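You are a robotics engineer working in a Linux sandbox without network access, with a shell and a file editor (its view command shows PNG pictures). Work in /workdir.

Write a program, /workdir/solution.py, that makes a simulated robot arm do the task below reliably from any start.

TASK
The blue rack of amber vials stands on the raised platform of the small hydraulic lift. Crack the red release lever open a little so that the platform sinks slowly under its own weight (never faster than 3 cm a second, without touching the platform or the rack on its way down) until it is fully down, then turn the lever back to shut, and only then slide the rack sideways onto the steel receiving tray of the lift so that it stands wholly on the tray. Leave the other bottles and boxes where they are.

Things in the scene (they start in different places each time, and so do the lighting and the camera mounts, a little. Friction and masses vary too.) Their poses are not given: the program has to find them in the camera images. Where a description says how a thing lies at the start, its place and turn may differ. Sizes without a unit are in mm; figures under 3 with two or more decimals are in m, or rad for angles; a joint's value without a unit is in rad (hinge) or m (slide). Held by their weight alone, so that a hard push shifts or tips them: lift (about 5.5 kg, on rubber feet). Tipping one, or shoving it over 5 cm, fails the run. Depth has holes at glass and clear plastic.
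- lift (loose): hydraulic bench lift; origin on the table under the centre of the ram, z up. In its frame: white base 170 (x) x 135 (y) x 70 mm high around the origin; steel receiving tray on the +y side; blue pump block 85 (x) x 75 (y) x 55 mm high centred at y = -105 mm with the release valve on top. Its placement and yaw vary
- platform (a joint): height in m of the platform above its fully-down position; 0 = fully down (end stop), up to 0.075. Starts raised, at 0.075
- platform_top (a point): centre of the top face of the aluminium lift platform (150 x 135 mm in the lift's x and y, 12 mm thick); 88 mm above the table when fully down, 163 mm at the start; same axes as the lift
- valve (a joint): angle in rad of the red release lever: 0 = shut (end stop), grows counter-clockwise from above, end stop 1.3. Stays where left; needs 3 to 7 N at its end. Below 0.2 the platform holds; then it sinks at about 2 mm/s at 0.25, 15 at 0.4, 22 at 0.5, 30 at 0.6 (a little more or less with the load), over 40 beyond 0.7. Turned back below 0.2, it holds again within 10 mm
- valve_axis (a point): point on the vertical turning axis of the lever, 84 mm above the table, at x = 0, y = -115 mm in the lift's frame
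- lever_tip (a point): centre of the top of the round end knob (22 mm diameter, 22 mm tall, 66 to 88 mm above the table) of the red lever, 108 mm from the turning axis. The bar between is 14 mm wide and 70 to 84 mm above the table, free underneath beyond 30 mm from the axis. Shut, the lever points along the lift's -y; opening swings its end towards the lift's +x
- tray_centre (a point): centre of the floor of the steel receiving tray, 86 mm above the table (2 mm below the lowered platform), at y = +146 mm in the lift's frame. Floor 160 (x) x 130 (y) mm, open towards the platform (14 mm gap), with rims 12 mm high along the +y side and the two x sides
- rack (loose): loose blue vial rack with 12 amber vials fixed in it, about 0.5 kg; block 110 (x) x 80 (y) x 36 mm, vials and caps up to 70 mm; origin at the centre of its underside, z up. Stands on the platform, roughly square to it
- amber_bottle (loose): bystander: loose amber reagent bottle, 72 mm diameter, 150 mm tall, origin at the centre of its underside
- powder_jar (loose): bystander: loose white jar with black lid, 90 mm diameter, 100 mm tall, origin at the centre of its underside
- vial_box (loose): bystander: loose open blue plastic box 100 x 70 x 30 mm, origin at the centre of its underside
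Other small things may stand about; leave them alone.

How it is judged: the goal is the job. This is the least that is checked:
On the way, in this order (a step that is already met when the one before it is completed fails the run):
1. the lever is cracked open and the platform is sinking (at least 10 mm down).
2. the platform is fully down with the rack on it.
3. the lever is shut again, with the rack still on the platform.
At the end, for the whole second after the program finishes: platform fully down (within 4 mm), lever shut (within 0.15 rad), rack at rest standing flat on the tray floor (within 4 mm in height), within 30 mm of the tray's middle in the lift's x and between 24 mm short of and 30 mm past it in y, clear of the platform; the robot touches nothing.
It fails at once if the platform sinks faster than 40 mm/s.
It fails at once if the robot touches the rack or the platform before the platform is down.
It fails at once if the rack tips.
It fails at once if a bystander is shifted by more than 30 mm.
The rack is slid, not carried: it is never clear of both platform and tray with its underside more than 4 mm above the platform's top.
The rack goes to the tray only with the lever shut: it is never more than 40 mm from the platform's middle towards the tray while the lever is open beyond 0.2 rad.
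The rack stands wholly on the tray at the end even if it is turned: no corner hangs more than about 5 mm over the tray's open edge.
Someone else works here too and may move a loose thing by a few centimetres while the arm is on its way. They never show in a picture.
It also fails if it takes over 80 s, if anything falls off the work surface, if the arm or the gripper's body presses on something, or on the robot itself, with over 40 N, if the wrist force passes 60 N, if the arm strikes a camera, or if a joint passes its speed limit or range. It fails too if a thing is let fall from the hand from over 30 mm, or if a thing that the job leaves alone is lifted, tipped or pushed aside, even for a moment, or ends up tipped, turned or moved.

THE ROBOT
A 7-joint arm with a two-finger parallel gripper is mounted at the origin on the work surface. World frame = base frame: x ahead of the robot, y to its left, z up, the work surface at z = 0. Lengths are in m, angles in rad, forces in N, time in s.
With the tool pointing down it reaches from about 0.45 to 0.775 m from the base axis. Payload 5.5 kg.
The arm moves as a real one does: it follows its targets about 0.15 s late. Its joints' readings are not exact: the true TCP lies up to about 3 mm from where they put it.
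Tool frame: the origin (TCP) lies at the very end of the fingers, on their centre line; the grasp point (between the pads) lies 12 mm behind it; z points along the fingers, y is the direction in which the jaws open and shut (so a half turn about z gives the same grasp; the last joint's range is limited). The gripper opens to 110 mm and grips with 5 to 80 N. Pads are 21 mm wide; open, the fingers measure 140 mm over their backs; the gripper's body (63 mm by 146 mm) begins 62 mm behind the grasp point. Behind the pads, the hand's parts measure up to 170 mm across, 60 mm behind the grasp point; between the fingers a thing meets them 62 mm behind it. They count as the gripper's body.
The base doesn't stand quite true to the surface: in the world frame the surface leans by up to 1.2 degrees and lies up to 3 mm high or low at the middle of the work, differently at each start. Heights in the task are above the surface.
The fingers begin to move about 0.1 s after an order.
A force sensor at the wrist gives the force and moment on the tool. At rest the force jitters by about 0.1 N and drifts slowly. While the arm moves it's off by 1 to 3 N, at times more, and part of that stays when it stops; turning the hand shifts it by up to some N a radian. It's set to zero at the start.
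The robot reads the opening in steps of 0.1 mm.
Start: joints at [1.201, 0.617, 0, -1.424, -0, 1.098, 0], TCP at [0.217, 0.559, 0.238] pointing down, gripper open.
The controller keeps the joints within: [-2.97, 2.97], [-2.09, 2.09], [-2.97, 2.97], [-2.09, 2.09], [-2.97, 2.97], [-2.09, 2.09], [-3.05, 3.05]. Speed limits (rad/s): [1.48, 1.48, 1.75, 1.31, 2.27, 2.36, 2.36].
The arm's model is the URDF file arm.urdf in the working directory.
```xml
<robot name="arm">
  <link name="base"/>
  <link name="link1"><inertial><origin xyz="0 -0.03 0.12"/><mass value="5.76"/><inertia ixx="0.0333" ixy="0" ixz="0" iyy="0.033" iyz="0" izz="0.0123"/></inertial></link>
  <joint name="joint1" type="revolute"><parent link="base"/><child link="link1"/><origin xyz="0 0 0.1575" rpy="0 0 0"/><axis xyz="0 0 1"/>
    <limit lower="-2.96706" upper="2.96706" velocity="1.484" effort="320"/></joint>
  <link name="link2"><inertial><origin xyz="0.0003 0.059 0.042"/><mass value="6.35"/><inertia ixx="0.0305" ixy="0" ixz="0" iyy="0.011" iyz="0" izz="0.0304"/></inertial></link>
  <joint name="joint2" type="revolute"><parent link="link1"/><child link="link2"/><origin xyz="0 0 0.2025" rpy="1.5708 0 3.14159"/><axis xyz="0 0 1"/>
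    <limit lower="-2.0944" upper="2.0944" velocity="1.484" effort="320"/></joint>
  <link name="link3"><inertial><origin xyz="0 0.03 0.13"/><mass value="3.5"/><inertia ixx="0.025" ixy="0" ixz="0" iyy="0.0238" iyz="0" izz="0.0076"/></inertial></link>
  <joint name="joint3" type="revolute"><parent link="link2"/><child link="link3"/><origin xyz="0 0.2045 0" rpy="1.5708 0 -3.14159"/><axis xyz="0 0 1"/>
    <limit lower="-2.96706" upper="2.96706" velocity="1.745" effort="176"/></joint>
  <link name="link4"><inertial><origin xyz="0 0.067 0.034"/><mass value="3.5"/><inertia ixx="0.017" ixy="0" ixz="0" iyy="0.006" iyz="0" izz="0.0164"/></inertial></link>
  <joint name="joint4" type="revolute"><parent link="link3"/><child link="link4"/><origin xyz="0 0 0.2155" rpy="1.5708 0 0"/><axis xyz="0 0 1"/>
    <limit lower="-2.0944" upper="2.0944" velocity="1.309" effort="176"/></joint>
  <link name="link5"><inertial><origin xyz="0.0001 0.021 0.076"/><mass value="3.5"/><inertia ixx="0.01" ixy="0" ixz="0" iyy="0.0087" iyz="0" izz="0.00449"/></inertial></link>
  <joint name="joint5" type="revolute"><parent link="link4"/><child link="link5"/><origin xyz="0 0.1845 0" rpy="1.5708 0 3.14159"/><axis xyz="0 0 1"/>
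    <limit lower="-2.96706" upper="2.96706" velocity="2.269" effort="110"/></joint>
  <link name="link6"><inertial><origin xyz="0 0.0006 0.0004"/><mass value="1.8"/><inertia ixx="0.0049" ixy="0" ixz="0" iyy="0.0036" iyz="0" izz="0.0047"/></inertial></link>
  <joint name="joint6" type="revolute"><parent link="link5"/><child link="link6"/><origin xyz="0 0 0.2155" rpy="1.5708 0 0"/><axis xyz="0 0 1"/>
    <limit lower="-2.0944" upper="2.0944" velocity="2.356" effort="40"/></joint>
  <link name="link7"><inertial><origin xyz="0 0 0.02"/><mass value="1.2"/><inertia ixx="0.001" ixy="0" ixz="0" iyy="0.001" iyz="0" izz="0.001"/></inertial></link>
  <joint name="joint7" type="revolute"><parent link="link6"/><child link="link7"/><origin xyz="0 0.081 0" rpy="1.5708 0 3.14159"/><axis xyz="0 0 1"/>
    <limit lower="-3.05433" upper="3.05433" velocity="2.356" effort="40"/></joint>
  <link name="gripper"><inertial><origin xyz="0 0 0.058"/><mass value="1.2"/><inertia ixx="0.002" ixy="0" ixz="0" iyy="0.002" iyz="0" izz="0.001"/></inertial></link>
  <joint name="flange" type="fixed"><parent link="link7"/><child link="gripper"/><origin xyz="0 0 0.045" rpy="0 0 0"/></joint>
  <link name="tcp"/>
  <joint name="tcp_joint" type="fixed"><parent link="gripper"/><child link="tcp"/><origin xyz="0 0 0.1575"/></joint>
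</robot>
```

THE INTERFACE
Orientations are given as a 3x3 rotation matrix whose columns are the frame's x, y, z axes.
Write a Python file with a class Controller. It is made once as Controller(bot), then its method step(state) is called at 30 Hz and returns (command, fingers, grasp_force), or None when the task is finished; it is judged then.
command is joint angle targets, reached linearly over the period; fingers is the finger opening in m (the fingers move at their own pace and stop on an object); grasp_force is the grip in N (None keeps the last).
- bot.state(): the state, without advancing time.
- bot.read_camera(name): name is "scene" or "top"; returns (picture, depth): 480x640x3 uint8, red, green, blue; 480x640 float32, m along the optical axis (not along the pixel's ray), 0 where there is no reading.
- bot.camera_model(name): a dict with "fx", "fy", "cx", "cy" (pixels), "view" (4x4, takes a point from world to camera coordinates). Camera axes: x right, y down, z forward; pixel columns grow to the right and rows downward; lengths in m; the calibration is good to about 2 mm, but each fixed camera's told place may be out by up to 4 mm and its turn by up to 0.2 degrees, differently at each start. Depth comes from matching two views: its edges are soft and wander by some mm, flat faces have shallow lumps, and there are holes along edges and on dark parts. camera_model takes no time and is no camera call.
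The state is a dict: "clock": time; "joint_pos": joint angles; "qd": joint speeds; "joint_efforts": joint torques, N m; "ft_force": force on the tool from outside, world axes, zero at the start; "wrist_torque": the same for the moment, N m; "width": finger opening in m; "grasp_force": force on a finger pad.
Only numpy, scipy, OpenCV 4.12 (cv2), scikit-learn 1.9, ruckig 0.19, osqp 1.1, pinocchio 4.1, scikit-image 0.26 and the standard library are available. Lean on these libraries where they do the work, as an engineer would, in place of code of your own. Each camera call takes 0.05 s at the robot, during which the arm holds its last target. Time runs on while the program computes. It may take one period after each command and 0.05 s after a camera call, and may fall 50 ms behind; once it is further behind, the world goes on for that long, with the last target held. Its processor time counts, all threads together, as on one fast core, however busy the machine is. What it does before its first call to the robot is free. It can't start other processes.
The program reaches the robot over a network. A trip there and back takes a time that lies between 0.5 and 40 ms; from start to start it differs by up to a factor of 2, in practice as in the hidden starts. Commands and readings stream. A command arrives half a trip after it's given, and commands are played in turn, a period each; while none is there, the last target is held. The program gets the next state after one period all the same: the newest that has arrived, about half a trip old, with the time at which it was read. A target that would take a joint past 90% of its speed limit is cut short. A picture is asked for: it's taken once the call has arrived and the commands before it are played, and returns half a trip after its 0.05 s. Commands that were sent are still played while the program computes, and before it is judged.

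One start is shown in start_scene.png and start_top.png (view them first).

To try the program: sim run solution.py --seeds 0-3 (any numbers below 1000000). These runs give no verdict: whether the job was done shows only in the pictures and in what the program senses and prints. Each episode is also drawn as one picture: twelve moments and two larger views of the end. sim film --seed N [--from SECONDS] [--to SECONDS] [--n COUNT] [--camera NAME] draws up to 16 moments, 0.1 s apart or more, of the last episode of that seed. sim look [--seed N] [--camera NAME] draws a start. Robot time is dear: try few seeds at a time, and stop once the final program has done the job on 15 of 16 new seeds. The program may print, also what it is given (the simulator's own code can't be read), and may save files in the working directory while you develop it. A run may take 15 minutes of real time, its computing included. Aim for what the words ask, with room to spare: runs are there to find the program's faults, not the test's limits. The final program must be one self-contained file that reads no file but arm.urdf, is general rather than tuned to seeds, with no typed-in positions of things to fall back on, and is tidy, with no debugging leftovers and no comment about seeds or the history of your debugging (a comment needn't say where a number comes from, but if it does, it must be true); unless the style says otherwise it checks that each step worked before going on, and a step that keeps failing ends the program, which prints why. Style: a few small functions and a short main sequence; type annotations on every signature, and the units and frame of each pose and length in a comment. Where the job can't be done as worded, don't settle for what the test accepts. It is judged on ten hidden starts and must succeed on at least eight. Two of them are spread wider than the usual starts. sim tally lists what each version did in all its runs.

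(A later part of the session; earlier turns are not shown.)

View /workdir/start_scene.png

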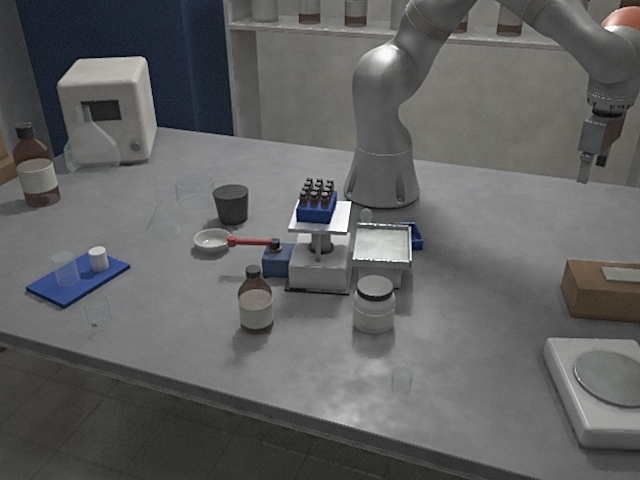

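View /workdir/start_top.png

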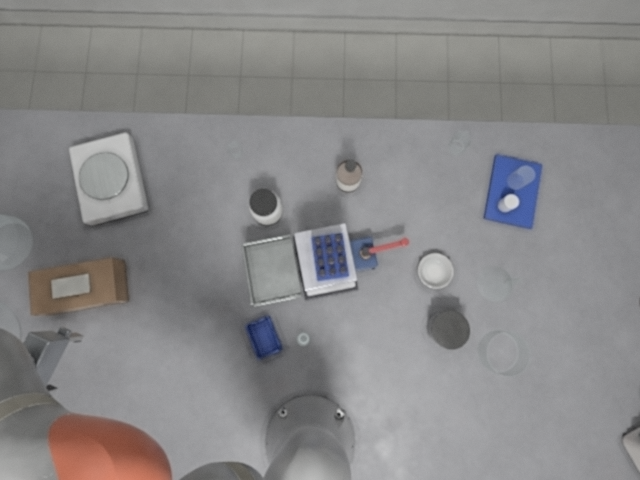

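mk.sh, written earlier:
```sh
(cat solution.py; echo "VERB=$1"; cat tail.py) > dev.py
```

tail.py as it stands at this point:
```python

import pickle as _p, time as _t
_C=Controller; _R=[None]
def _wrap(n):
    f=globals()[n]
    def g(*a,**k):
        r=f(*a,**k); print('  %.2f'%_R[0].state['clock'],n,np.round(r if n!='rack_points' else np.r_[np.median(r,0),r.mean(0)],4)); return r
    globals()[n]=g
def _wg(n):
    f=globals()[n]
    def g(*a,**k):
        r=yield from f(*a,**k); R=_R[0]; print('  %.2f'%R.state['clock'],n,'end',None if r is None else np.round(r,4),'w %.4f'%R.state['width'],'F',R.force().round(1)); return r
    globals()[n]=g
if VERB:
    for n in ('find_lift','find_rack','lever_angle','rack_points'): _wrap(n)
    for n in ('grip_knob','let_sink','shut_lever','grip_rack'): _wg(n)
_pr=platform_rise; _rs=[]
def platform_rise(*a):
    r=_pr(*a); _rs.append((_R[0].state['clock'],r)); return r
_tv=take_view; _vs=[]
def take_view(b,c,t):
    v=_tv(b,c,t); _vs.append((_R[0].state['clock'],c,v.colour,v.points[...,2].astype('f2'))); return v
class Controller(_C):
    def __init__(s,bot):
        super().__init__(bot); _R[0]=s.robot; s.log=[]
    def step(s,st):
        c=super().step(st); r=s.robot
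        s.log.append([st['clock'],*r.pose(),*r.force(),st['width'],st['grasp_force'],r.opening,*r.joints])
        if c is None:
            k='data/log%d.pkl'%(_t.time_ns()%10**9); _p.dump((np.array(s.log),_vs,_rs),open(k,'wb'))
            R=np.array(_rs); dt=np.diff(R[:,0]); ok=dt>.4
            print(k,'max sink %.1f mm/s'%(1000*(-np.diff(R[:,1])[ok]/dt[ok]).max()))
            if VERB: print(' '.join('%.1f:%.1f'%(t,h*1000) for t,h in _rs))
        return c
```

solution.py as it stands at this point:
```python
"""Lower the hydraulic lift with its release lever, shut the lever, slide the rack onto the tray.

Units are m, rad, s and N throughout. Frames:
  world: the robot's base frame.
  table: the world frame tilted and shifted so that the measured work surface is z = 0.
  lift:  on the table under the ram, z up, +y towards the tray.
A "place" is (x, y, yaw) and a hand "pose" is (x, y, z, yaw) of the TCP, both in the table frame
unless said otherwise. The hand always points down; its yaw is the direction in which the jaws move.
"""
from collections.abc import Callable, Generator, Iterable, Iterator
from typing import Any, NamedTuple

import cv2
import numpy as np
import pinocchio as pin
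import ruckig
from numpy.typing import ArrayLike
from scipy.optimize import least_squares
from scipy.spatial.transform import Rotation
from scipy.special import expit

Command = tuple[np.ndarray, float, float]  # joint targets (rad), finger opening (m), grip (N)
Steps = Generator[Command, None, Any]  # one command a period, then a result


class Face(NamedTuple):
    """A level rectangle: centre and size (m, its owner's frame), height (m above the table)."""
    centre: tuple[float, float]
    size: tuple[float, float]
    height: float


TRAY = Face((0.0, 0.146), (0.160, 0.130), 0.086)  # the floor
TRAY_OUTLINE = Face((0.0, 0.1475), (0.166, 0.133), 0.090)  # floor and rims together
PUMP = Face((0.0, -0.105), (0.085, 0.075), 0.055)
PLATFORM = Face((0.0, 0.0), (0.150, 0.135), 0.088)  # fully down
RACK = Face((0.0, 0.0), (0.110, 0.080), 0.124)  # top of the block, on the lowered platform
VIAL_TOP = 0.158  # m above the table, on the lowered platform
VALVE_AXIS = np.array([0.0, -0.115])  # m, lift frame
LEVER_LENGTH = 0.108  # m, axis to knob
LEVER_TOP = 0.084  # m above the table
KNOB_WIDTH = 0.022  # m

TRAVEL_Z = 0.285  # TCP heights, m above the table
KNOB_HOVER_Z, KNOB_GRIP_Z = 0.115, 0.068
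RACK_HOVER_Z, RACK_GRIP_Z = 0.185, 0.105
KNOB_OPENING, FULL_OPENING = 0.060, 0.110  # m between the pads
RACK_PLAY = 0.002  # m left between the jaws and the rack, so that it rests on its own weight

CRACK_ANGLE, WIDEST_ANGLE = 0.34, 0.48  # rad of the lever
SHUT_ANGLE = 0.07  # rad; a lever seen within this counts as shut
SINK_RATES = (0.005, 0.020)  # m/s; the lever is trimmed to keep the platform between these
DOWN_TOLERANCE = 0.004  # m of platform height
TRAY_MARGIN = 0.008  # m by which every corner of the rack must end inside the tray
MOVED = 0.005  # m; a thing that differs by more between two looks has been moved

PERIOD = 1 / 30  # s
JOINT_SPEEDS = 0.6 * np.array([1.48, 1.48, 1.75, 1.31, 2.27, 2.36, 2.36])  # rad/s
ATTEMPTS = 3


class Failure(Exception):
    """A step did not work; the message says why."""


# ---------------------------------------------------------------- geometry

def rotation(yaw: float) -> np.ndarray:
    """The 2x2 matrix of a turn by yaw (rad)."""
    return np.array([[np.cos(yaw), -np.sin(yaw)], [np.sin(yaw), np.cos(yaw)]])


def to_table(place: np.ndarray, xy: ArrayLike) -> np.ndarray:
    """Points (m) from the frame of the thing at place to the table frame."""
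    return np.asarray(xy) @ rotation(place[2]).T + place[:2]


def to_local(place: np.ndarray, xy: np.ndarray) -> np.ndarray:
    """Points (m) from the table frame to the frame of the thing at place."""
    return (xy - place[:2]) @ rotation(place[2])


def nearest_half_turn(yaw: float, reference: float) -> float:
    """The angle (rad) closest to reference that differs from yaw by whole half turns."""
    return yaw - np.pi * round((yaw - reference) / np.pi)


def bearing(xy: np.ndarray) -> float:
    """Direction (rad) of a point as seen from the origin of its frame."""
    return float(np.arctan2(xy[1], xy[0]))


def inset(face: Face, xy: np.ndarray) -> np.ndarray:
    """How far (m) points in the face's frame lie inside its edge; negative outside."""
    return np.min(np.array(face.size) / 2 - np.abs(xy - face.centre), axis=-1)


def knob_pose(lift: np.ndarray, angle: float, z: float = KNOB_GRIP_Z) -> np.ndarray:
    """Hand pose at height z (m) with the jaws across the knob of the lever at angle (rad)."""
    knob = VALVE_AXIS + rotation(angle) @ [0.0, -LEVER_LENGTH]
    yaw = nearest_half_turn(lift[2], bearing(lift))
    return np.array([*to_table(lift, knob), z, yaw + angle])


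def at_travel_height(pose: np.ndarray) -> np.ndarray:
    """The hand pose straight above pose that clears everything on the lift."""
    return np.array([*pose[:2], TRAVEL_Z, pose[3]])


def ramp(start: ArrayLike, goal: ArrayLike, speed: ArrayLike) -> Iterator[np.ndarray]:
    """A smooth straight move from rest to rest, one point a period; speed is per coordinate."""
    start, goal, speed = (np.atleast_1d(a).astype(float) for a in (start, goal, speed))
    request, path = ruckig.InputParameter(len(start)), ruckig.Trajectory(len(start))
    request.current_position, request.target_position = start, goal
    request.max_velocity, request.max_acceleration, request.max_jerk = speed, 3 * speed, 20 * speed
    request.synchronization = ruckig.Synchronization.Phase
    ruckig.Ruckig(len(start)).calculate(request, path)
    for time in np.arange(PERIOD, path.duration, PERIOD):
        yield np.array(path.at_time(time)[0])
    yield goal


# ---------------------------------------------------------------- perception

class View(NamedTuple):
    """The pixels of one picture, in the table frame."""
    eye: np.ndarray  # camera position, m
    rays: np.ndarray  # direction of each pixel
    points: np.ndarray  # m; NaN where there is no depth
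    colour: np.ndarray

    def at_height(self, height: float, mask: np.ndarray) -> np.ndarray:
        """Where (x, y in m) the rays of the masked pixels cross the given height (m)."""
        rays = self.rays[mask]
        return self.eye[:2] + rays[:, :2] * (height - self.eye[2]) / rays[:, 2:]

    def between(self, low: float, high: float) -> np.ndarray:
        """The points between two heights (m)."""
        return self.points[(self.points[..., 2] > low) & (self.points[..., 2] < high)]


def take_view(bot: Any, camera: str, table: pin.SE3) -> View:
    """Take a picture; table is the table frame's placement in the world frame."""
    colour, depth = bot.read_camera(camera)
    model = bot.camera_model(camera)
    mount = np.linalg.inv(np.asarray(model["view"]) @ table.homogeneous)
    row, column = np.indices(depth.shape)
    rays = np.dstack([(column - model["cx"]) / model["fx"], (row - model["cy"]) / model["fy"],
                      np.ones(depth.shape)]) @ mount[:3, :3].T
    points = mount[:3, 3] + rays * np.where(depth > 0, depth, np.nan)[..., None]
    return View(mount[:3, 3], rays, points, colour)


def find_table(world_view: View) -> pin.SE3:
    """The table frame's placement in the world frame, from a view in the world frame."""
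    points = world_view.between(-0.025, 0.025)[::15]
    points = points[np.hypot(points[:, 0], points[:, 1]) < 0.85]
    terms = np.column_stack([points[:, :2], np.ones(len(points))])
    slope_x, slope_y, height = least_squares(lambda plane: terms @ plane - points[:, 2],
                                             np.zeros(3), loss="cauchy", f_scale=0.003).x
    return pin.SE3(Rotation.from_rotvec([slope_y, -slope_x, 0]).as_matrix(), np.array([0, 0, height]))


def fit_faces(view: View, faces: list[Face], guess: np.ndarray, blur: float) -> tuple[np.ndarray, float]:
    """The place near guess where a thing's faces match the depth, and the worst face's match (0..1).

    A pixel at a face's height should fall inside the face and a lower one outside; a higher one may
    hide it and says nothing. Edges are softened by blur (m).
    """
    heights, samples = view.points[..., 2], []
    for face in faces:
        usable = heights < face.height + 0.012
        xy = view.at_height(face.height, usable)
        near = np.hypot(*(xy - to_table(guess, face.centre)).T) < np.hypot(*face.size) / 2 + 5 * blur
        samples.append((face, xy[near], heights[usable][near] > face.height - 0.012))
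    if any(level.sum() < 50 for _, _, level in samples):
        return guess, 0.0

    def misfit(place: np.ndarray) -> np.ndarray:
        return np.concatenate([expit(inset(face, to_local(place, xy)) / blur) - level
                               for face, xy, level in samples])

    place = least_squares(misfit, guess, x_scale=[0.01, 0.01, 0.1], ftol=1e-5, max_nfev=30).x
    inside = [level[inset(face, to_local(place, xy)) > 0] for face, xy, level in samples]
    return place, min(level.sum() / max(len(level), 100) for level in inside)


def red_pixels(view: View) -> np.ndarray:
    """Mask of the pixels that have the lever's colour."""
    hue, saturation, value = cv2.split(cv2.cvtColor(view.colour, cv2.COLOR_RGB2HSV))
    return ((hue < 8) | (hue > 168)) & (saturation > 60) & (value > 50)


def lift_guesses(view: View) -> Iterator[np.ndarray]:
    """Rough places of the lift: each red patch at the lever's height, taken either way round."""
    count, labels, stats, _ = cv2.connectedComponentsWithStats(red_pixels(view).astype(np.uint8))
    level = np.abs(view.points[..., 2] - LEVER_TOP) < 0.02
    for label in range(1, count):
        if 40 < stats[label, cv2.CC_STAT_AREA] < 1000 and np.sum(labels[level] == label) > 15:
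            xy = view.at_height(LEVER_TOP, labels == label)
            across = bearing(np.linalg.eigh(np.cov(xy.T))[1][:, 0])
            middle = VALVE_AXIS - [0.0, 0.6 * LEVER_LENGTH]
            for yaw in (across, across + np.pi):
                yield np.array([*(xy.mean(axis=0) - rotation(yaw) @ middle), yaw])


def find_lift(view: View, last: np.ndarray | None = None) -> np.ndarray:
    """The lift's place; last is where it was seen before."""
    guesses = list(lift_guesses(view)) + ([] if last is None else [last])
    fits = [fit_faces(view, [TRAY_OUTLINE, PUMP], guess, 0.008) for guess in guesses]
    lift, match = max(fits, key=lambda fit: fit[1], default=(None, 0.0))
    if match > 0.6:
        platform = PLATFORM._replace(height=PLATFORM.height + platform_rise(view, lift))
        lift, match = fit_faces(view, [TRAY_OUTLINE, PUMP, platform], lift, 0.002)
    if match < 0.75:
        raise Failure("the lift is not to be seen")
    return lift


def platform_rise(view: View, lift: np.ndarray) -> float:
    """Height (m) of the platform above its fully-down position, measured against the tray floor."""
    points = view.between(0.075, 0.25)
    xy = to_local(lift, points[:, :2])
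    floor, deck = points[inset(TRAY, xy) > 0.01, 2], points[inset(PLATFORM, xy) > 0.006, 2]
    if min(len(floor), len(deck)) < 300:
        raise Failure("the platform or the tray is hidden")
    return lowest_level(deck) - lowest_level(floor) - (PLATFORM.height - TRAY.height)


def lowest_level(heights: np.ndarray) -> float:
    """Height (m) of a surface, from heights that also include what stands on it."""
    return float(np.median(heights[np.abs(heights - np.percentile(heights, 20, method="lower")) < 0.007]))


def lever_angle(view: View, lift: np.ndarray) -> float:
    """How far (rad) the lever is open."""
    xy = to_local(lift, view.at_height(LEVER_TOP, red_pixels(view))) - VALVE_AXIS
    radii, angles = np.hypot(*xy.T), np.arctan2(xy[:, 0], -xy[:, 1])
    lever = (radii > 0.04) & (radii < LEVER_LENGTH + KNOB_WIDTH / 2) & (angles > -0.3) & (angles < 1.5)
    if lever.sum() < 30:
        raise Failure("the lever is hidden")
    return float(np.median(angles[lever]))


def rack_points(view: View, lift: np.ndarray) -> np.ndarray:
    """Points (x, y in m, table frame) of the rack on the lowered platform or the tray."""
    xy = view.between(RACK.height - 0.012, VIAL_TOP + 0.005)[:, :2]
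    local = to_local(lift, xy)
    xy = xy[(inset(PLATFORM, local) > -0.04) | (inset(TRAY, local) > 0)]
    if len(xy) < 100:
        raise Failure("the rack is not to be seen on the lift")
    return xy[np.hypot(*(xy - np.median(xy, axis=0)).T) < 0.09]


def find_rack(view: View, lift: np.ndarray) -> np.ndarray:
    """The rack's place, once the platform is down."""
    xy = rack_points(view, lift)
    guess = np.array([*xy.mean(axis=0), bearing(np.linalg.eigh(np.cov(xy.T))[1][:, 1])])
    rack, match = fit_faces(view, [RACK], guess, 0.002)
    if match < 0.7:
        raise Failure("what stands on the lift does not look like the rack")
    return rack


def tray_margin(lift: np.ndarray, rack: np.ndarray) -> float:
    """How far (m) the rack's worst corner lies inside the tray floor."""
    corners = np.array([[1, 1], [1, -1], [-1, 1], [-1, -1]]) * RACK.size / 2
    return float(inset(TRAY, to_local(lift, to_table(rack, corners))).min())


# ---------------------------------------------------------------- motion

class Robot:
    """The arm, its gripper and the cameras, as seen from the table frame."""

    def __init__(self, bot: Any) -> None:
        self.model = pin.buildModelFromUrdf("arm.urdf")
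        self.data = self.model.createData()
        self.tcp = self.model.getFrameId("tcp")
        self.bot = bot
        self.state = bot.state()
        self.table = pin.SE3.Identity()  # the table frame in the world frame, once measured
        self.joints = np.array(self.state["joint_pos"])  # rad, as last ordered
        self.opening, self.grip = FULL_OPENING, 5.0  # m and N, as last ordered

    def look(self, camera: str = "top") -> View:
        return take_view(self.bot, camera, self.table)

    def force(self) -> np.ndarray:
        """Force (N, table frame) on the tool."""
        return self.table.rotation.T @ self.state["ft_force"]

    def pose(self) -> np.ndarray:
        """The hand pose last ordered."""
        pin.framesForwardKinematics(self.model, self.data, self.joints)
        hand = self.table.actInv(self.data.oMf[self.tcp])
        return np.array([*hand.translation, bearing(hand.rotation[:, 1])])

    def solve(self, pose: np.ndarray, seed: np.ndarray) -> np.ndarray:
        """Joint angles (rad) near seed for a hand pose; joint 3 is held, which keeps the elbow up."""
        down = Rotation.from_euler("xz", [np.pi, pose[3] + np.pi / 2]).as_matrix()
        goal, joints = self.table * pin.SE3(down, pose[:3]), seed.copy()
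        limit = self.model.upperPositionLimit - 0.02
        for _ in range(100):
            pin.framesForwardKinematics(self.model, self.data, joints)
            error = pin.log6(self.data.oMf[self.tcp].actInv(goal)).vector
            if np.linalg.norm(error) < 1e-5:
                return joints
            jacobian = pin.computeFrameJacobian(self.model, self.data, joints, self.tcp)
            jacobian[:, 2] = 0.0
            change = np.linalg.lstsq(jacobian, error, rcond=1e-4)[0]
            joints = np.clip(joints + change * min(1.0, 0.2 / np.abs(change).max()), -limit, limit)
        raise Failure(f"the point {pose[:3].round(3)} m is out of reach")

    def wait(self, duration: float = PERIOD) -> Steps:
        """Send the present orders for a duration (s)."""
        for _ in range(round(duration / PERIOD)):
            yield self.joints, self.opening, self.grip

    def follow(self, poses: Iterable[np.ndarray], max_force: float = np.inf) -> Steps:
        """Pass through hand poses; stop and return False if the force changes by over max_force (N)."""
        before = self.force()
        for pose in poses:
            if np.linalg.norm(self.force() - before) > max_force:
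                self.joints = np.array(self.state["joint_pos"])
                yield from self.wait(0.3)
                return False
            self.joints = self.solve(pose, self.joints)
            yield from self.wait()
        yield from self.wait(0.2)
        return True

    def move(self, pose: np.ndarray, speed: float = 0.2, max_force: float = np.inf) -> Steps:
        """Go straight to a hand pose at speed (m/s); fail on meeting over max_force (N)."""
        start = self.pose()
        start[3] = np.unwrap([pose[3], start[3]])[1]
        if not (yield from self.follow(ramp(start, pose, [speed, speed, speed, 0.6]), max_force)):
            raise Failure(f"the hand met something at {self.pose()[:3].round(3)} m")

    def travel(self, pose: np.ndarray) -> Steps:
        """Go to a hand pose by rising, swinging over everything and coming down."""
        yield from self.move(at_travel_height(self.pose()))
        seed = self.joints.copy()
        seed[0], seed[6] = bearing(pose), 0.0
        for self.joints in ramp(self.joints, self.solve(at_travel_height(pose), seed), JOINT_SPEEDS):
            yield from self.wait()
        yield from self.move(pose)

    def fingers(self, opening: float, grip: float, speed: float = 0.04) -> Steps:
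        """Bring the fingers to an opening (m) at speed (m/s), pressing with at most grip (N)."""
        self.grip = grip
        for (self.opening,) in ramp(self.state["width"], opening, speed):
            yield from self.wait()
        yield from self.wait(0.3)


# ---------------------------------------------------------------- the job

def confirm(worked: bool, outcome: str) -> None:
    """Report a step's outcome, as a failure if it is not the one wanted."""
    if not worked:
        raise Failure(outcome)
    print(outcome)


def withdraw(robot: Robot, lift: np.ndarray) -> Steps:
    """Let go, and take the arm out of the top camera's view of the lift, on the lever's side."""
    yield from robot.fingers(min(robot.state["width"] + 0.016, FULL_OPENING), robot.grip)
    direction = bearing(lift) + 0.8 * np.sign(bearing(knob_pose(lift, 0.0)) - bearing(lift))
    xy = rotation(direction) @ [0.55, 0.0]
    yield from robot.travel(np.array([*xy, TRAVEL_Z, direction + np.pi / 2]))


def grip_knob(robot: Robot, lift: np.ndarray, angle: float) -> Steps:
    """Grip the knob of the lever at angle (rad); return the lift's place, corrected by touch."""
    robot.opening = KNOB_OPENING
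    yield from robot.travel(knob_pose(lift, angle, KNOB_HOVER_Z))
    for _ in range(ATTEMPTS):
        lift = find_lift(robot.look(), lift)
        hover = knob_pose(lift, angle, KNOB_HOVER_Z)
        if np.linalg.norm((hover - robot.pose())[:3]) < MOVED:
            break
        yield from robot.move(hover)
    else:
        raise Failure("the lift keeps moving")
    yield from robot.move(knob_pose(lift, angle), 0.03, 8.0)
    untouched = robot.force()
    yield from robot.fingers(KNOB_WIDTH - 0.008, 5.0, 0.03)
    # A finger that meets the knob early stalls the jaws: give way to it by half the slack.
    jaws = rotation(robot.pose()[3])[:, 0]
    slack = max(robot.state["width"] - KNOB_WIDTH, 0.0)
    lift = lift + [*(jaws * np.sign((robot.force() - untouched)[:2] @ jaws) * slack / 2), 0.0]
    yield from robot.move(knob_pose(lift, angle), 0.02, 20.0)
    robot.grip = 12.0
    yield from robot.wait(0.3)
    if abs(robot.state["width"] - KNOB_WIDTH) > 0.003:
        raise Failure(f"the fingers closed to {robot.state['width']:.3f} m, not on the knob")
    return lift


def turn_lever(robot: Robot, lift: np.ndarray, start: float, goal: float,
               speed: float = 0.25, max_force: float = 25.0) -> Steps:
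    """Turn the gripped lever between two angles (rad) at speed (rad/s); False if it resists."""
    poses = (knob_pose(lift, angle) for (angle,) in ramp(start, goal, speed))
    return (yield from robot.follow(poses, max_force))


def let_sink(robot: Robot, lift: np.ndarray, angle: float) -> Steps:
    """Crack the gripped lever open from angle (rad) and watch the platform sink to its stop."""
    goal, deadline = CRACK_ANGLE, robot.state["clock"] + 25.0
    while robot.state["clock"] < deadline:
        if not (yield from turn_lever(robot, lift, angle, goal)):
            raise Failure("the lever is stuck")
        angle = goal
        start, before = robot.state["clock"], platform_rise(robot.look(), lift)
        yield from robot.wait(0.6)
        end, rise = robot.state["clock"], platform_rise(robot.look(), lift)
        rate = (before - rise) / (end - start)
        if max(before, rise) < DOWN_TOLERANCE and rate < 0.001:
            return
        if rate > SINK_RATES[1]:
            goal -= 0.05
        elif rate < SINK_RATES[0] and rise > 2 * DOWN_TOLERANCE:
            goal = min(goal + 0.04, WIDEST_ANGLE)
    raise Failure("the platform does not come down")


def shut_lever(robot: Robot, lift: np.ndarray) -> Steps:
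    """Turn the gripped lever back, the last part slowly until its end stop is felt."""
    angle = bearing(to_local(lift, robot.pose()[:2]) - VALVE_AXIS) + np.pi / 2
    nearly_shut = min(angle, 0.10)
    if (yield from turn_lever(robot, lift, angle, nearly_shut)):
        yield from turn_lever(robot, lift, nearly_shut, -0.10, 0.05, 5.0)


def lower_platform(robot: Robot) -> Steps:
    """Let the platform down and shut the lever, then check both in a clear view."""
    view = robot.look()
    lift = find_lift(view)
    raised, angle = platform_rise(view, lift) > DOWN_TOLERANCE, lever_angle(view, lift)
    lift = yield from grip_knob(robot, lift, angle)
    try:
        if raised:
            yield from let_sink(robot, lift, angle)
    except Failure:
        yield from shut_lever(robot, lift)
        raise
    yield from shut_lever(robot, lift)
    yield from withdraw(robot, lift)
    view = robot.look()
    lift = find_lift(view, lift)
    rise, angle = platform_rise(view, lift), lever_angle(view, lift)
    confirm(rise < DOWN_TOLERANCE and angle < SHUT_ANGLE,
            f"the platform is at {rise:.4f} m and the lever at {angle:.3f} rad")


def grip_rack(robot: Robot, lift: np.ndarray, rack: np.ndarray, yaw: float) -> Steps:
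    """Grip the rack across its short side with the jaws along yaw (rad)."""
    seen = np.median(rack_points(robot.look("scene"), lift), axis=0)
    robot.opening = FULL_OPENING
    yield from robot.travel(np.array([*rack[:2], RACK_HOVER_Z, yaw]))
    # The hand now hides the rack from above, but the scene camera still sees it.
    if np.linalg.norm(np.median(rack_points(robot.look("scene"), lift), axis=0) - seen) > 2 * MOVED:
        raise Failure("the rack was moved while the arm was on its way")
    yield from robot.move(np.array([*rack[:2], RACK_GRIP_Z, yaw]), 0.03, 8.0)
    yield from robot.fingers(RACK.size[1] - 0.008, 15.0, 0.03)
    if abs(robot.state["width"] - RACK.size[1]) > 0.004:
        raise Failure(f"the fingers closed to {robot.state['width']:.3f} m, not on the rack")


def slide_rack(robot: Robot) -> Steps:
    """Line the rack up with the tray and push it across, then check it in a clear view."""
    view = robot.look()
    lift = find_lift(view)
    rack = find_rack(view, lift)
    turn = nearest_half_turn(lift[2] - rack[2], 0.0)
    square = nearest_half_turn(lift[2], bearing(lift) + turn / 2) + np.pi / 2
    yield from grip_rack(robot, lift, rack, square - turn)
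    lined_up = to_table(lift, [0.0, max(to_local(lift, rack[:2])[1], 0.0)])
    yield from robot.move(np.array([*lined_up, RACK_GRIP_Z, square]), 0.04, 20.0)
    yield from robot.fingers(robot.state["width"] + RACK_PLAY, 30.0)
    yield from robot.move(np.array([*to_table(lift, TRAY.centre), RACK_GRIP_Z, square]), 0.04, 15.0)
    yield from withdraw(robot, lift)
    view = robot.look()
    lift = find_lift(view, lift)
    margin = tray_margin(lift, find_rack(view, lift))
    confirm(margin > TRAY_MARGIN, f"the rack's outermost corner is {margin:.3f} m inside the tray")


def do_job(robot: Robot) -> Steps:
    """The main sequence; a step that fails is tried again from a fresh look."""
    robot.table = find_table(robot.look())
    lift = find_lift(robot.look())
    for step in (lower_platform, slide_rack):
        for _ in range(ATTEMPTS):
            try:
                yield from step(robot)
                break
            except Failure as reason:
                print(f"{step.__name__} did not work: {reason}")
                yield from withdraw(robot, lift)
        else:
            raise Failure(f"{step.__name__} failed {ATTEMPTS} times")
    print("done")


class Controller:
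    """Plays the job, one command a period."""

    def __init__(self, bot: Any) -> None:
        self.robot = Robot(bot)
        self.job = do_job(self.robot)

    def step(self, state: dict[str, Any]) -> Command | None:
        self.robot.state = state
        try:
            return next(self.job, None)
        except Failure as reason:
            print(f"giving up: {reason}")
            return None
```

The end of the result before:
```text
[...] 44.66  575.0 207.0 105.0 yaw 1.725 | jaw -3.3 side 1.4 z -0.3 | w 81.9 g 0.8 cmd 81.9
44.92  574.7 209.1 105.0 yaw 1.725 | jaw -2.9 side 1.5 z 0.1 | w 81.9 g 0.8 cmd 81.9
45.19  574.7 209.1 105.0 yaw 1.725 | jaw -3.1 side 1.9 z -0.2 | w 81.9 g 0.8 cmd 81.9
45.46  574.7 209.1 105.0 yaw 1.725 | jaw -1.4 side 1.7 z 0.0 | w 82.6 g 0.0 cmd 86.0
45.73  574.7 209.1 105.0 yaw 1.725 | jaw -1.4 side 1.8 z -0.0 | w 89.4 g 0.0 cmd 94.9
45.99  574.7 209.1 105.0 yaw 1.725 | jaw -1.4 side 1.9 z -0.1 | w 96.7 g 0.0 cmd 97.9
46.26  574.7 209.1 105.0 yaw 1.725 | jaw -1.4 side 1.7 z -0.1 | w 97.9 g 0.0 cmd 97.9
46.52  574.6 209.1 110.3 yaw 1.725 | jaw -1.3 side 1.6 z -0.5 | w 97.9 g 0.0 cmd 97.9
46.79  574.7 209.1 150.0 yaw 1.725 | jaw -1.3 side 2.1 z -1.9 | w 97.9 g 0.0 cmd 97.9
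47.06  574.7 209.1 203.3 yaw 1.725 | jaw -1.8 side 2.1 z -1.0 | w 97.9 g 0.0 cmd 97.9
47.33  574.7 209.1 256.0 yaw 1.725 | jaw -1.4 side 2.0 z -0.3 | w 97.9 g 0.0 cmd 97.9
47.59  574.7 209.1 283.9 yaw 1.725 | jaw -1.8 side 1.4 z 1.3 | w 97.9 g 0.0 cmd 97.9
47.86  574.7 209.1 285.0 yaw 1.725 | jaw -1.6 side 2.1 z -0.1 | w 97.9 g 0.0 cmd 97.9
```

```bash
cd /workdir; python - <<'E'
s=open('solution.py').read()
def rep(a,b):
    global s
    assert s.count(a)==1,a
    s=s.replace(a,b)
a=s.index("def rack_points"); b=s.index("    guess = np.array([*xy.mean(axis=0), bearing")
s=s[:a]+'''def rack_pixels(view: View, lift: np.ndarray) -> np.ndarray:
    """Mask of the pixels that show something standing on the lowered platform or the tray."""
    xy, heights = to_local(lift, view.points[..., :2]), view.points[..., 2]
    on_lift = (inset(PLATFORM, xy) > -0.04) | (inset(TRAY, xy) > 0)
    mask = on_lift & (heights > RACK_BAND[0]) & (heights < RACK_BAND[1])
    if mask.sum() < 100:
        raise Failure("the rack is not to be seen on the lift")
    return mask


def rack_change(before: View, after: View, lift: np.ndarray) -> float:
    """Share of the rack's pixels that came or went between two views, not counting hidden ones."""
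    was, now = rack_pixels(before, lift), rack_pixels(after, lift)
    went = was & (after.points[..., 2] < RACK_BAND[0] - 0.008)
    came = now & (before.points[..., 2] < RACK_BAND[0] - 0.008)
    return float((went | came).sum() / was.sum())


def find_rack(view: View, lift: np.ndarray) -> np.ndarray:
    """The rack's place, once the platform is down."""
    xy = view.points[rack_pixels(view, lift), :2]
    xy = xy[np.hypot(*(xy - np.median(xy, axis=0)).T) < 0.09]
'''+s[b:]
rep("VIAL_TOP = 0.158  # m above the table, on the lowered platform","RACK_BAND = (0.112, 0.165)  # m above the table; of the lowered lift, only the rack stands this high")
rep('''seen = np.median(rack_points(robot.look("scene"), lift), axis=0)''','''before = robot.look("scene")''')
rep('''np.linalg.norm(np.median(rack_points(robot.look("scene"), lift), axis=0) - seen) > 2 * MOVED''','''rack_change(before, robot.look("scene"), lift) > 0.06''')
rep('''    untouched = robot.force()
''','''    if np.linalg.norm((knob_pose(find_lift(robot.look(), lift), angle) - robot.pose())[:2]) > 2 * MOVED:
        raise Failure("the lift was moved while the arm was on its way")
    untouched = robot.force()
''')
rep("min(angle, 0.10)","min(angle, 0.12)")
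open('solution.py','w').write(s)
E
sed -i "s/'lever_angle','rack_points'/'lever_angle','rack_change'/" tail.py; sh mk.sh 1; sim run dev.py --seeds 0-3 | cut -c1-330;  sim run dev.py --seeds 7-7 | cut -c1-330
```

```text
seed 0: ran (53.1 s, 1.37 s of it while the program computed)
  peaks (forces smoothed over 0.04 s; joint_speed as a share of its limit): {'wrist_N': 13.88, 'joint_speed': 0.6}
  printed:
      0.00 find_lift [ 0.5954 -0.0657  5.9855]
      0.00 find_lift [ 0.5956 -0.0652  5.9849]
      0.00 lever_angle 0.0936
      5.39 find_lift [ 0.596  -0.0662  5.9842]
      7.88 find_lift [ 0.5956 -0.0656  5.9876]
      11.00 grip_knob end [ 0.596  -0.0662  5.9842] w 0.0217 F [ -4.4 -10.4   1.4]
      22.70 let_sink end None w 0.0217 F [-4.6 -7.   3.4]
      27.48 shut_lever end None w 0.0217 F [  2.6 -10.8  -4.1]
      32.22 find_lift [ 0.5953 -0.0655  5.9856]
      32.22 lever_angle 0.0227
    the platform is at 0.0009 m and the lever at 0.023 rad
      32.22 find_lift [ 0.595  -0.066   5.9826]
      32.22 find_rack [ 0.591  -0.0566  2.9676]
      35.56 rack_change 0.0011
      41.15 grip_rack end None w 0.0802 F [ 3.9 -4.9  0.4]
      51.52 find_lift [ 0.5951 -0.0665  5.985 ]
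      51.52 find_rack [0.6364 0.0719 2.8353]
    the rack's outermost corner is 0.023 m inside the tray
    done
    data/log15926920.pkl max sink 10.1 mm/s
    0.0:75.2 0.0:75.5 0.0:75.5 5.4:75.8 7.9:76.1 12.7:69.7 13.3:64.1 13.6:61.5 14.3:55.5 14.6:53.1 15.2:46.5 15.5:44.5 16.1:38.6 16.4:35.6 17.1:30.3 17.4:28.1 18.0:22.1 18.3:19.6 19.0:14.7 19.2:12.1 19.9:6.5 20.2:4.2 20.8:0.5 21.1:1.0 21.8:-0.0 22.1:0.6 22.7:0.6 32.2:1.0 32.2:0.9 32.2:0.5 51.5:-1.0
seed 1: ran (55.14 s, 1.4 s of it while the program computed)
  peaks (forces smoothed over 0.04 s; joint_speed as a share of its limit): {'wrist_N': 15.35, 'joint_speed': 0.6}
  printed:
      0.00 find_lift [ 0.4975 -0.0193  0.2661]
      0.00 find_lift [ 0.4979 -0.0187  0.265 ]
      0.00 lever_angle 0.0427
      5.33 find_lift [ 0.4972 -0.0188  0.2629]
      7.83 find_lift [ 0.4977 -0.0185  0.2656]
      10.97 grip_knob end [ 0.4972 -0.0188  0.2629] w 0.0217 F [ 1.8  2.8 -2.6]
      25.71 let_sink end None w 0.0217 F [-4.5 -8.3 -1. ]
      29.70 shut_lever end None w 0.0217 F [ 0.2  4.6 -3.9]
      34.03 find_lift [ 0.4965 -0.0199  0.2609]
      34.03 lever_angle 0.0442
    the platform is at 0.0000 m and the lever at 0.044 rad
      34.03 find_lift [ 0.4971 -0.0197  0.2664]
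      34.03 find_rack [ 0.5042 -0.0226 -3.0025]
      37.35 rack_change 0.0114
      42.92 grip_rack end None w 0.0799 F [-3.2 -1.2 -0.2]
      53.55 find_lift [ 0.4972 -0.0195  0.2663]
      53.55 find_rack [ 0.46    0.1266 -2.8736]
    the rack's outermost corner is 0.020 m inside the tray
    done
    data/log457253827.pkl max sink 7.6 mm/s
    0.0:73.7 0.0:73.7 0.0:73.8 5.3:74.0 7.8:74.5 12.9:70.7 13.5:66.5 13.8:64.8 14.5:60.5 14.8:58.6 15.4:53.8 15.7:51.9 16.3:48.4 16.6:47.2 17.3:42.3 17.6:40.6 18.2:36.2 18.5:34.6 19.1:31.1 19.4:29.0 20.1:25.0 20.4:23.6 21.0:19.3 21.3:18.2 22.0:13.9 22.2:12.6 22.9:8.9 23.2:7.0 23.8:3.7 24.1:1.2 24.8:0.3 25.1:0.6 25.7:0.1 34.0:0.0
seed 2: ran (50.58 s, 1.17 s of it while the program computed)
  peaks (forces smoothed over 0.04 s; joint_speed as a share of its limit): {'wrist_N': 12.77, 'joint_speed': 0.6}
  printed:
      0.00 find_lift [0.4984 0.0646 6.0275]
      0.00 find_lift [0.4979 0.0647 6.0297]
      0.00 lever_angle 0.0981
      5.23 find_lift [0.4987 0.0649 6.0337]
      7.66 find_lift [0.4985 0.0648 6.03  ]
      10.68 grip_knob end [0.4987 0.0649 6.0337] w 0.0216 F [-7.7 -3.8  1.2]
      19.55 let_sink end None w 0.0216 F [-6.5  1.4  1.2]
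      24.70 shut_lever end None w 0.0216 F [ 0.4 -1.9 -4.2]
      29.50 find_lift [0.4987 0.0658 6.0328]
      29.50 lever_angle 0.0268
    the platform is at 0.0000 m and the lever at 0.027 rad
      29.50 find_lift [0.4984 0.0653 6.0351]
      29.50 find_rack [0.4894 0.0558 2.9424]
      32.80 rack_change 0.0115
      38.37 grip_rack end None w 0.0799 F [-1.6 -0.8  0. ]
      49.00 find_lift [0.4989 0.0656 6.0345]
      49.00 find_rack [0.5337 0.2034 2.9131]
    the rack's outermost corner is 0.020 m inside the tray
    done
    data/log52795729.pkl max sink 11.9 mm/s
    0.0:73.7 0.0:74.1 0.0:74.1 5.2:73.8 7.7:74.0 12.3:67.7 13.0:59.9 13.3:56.3 13.9:49.9 14.2:45.9 14.9:39.6 15.2:36.3 15.8:29.6 16.1:27.1 16.7:19.6 17.0:16.9 17.7:10.0 18.0:7.4 18.6:0.7 18.9:0.1 19.6:-0.5 29.5:0.1 29.5:0.0 29.5:-0.0 49.0:-1.6
seed 3: ran (55.46 s, 1.32 s of it while the program computed)
  peaks (forces smoothed over 0.04 s; joint_speed as a share of its limit): {'wrist_N': 13.32, 'joint_speed': 0.6}
  printed:
      0.00 find_lift [ 0.6189 -0.0259  0.0473]
      0.00 find_lift [ 0.6189 -0.0256  0.0492]
      0.00 lever_angle 0.0401
      5.23 find_lift [ 0.619  -0.0261  0.0451]
      7.72 find_lift [ 0.6191 -0.0256  0.0435]
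      10.82 grip_knob end [ 0.619  -0.0261  0.0451] w 0.0217 F [ 5.4 -3.3 -3.2]
      25.23 let_sink end None w 0.0217 F [  1.4 -10.1  -0.4]
      29.68 shut_lever end None w 0.0217 F [ 3.6 -1.4 -3.5]
      34.21 find_lift [ 0.6186 -0.0257  0.0419]
      34.21 lever_angle 0.032
    the platform is at 0.0004 m and the lever at 0.032 rad
      34.21 find_lift [ 0.6187 -0.0262  0.0456]
      34.21 find_rack [ 0.6193 -0.0363 -3.1537]
      37.56 rack_change 0.0039
      43.13 grip_rack end None w 0.0802 F [ 0.1 -0.3 -0. ]
      53.90 find_lift [ 0.6191 -0.0261  0.0477]
      53.90 find_rack [ 0.6109  0.1149 -3.0933]
    the rack's outermost corner is 0.020 m inside the tray
    done
    data/log858941523.pkl max sink 7.8 mm/s
    0.0:75.1 0.0:75.2 0.0:75.2 5.2:74.9 7.7:74.6 12.7:72.7 13.4:68.5 13.7:67.5 14.3:64.0 14.6:63.2 15.2:59.1 15.5:57.6 16.2:54.3 16.5:52.8 17.1:49.6 18.0:43.9 18.7:40.0 19.0:37.6 19.6:32.7 19.9:30.4 20.6:25.4 20.8:24.1 21.5:20.0 21.8:17.6 22.4:12.9 22.7:11.6 23.4:6.5 23.6:4.9 24.3:-0.2 24.6:0.4 25.2:0.5 34.2:0.5 34.2:0.4 34.2:0.
seed 0 drawn, picture: /workdir/pics/film_19_0.png
seed 1 drawn, picture: /workdir/pics/film_19_1.png
seed 2 drawn, picture: /workdir/pics/film_19_2.png
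seed 3 drawn, picture: /workdir/pics/film_19_3.png
4 run
seed 7: ran (54.53 s, 1.37 s of it while the program computed)
  peaks (forces smoothed over 0.04 s; joint_speed as a share of its limit): {'wrist_N': 11.08, 'joint_speed': 0.6}
  printed:
      0.00 find_lift [0.4498 0.0475 6.1164]
      0.00 find_lift [0.4493 0.0484 6.115 ]
      0.00 lever_angle 0.1038
      5.42 find_lift [0.45   0.0481 6.1191]
      7.88 find_lift [0.4493 0.048  6.1161]
      10.91 grip_knob end [0.45   0.0481 6.1191] w 0.0217 F [-4.3 -2.4  0.9]
      24.12 let_sink end None w 0.0217 F [ -3.1 -12.7  -0.8]
      28.57 shut_lever end None w 0.0217 F [ 0.4 -0.3 -2.8]
      33.23 find_lift [0.4496 0.0486 6.1164]
      33.23 lever_angle 0.0278
    the platform is at 0.0002 m and the lever at 0.028 rad
      33.23 find_lift [0.4496 0.0489 6.114 ]
      33.23 find_rack [0.4399 0.0534 2.9573]
      36.66 rack_change 0.004
      42.22 grip_rack end None w 0.0800 F [-0.4 -1.5 -0.3]
      52.95 find_lift [0.4492 0.0487 6.1135]
      52.95 find_rack [0.4742 0.187  2.9879]
    the rack's outermost corner is 0.019 m inside the tray
    done
    data/log278680806.pkl max sink 9.0 mm/s
    0.0:75.2 0.0:74.4 0.0:74.4 5.4:74.8 7.9:74.8 12.5:71.5 13.2:67.6 13.5:65.0 14.1:60.8 14.4:59.7 15.1:55.0 15.3:53.2 16.0:48.4 16.3:46.8 16.9:42.9 17.2:41.1 17.9:37.5 18.1:35.4 18.8:32.0 19.1:29.7 19.7:25.8 20.0:23.9 20.7:20.9 21.6:14.2 22.2:8.4 22.5:5.6 23.2:0.5 23.5:0.1 24.1:-0.1 33.2:0.2 33.2:0.2 33.2:-0.0 53.0:-1.1
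seed 7 drawn, picture: /workdir/pics/film_20_7.png
1 run
```

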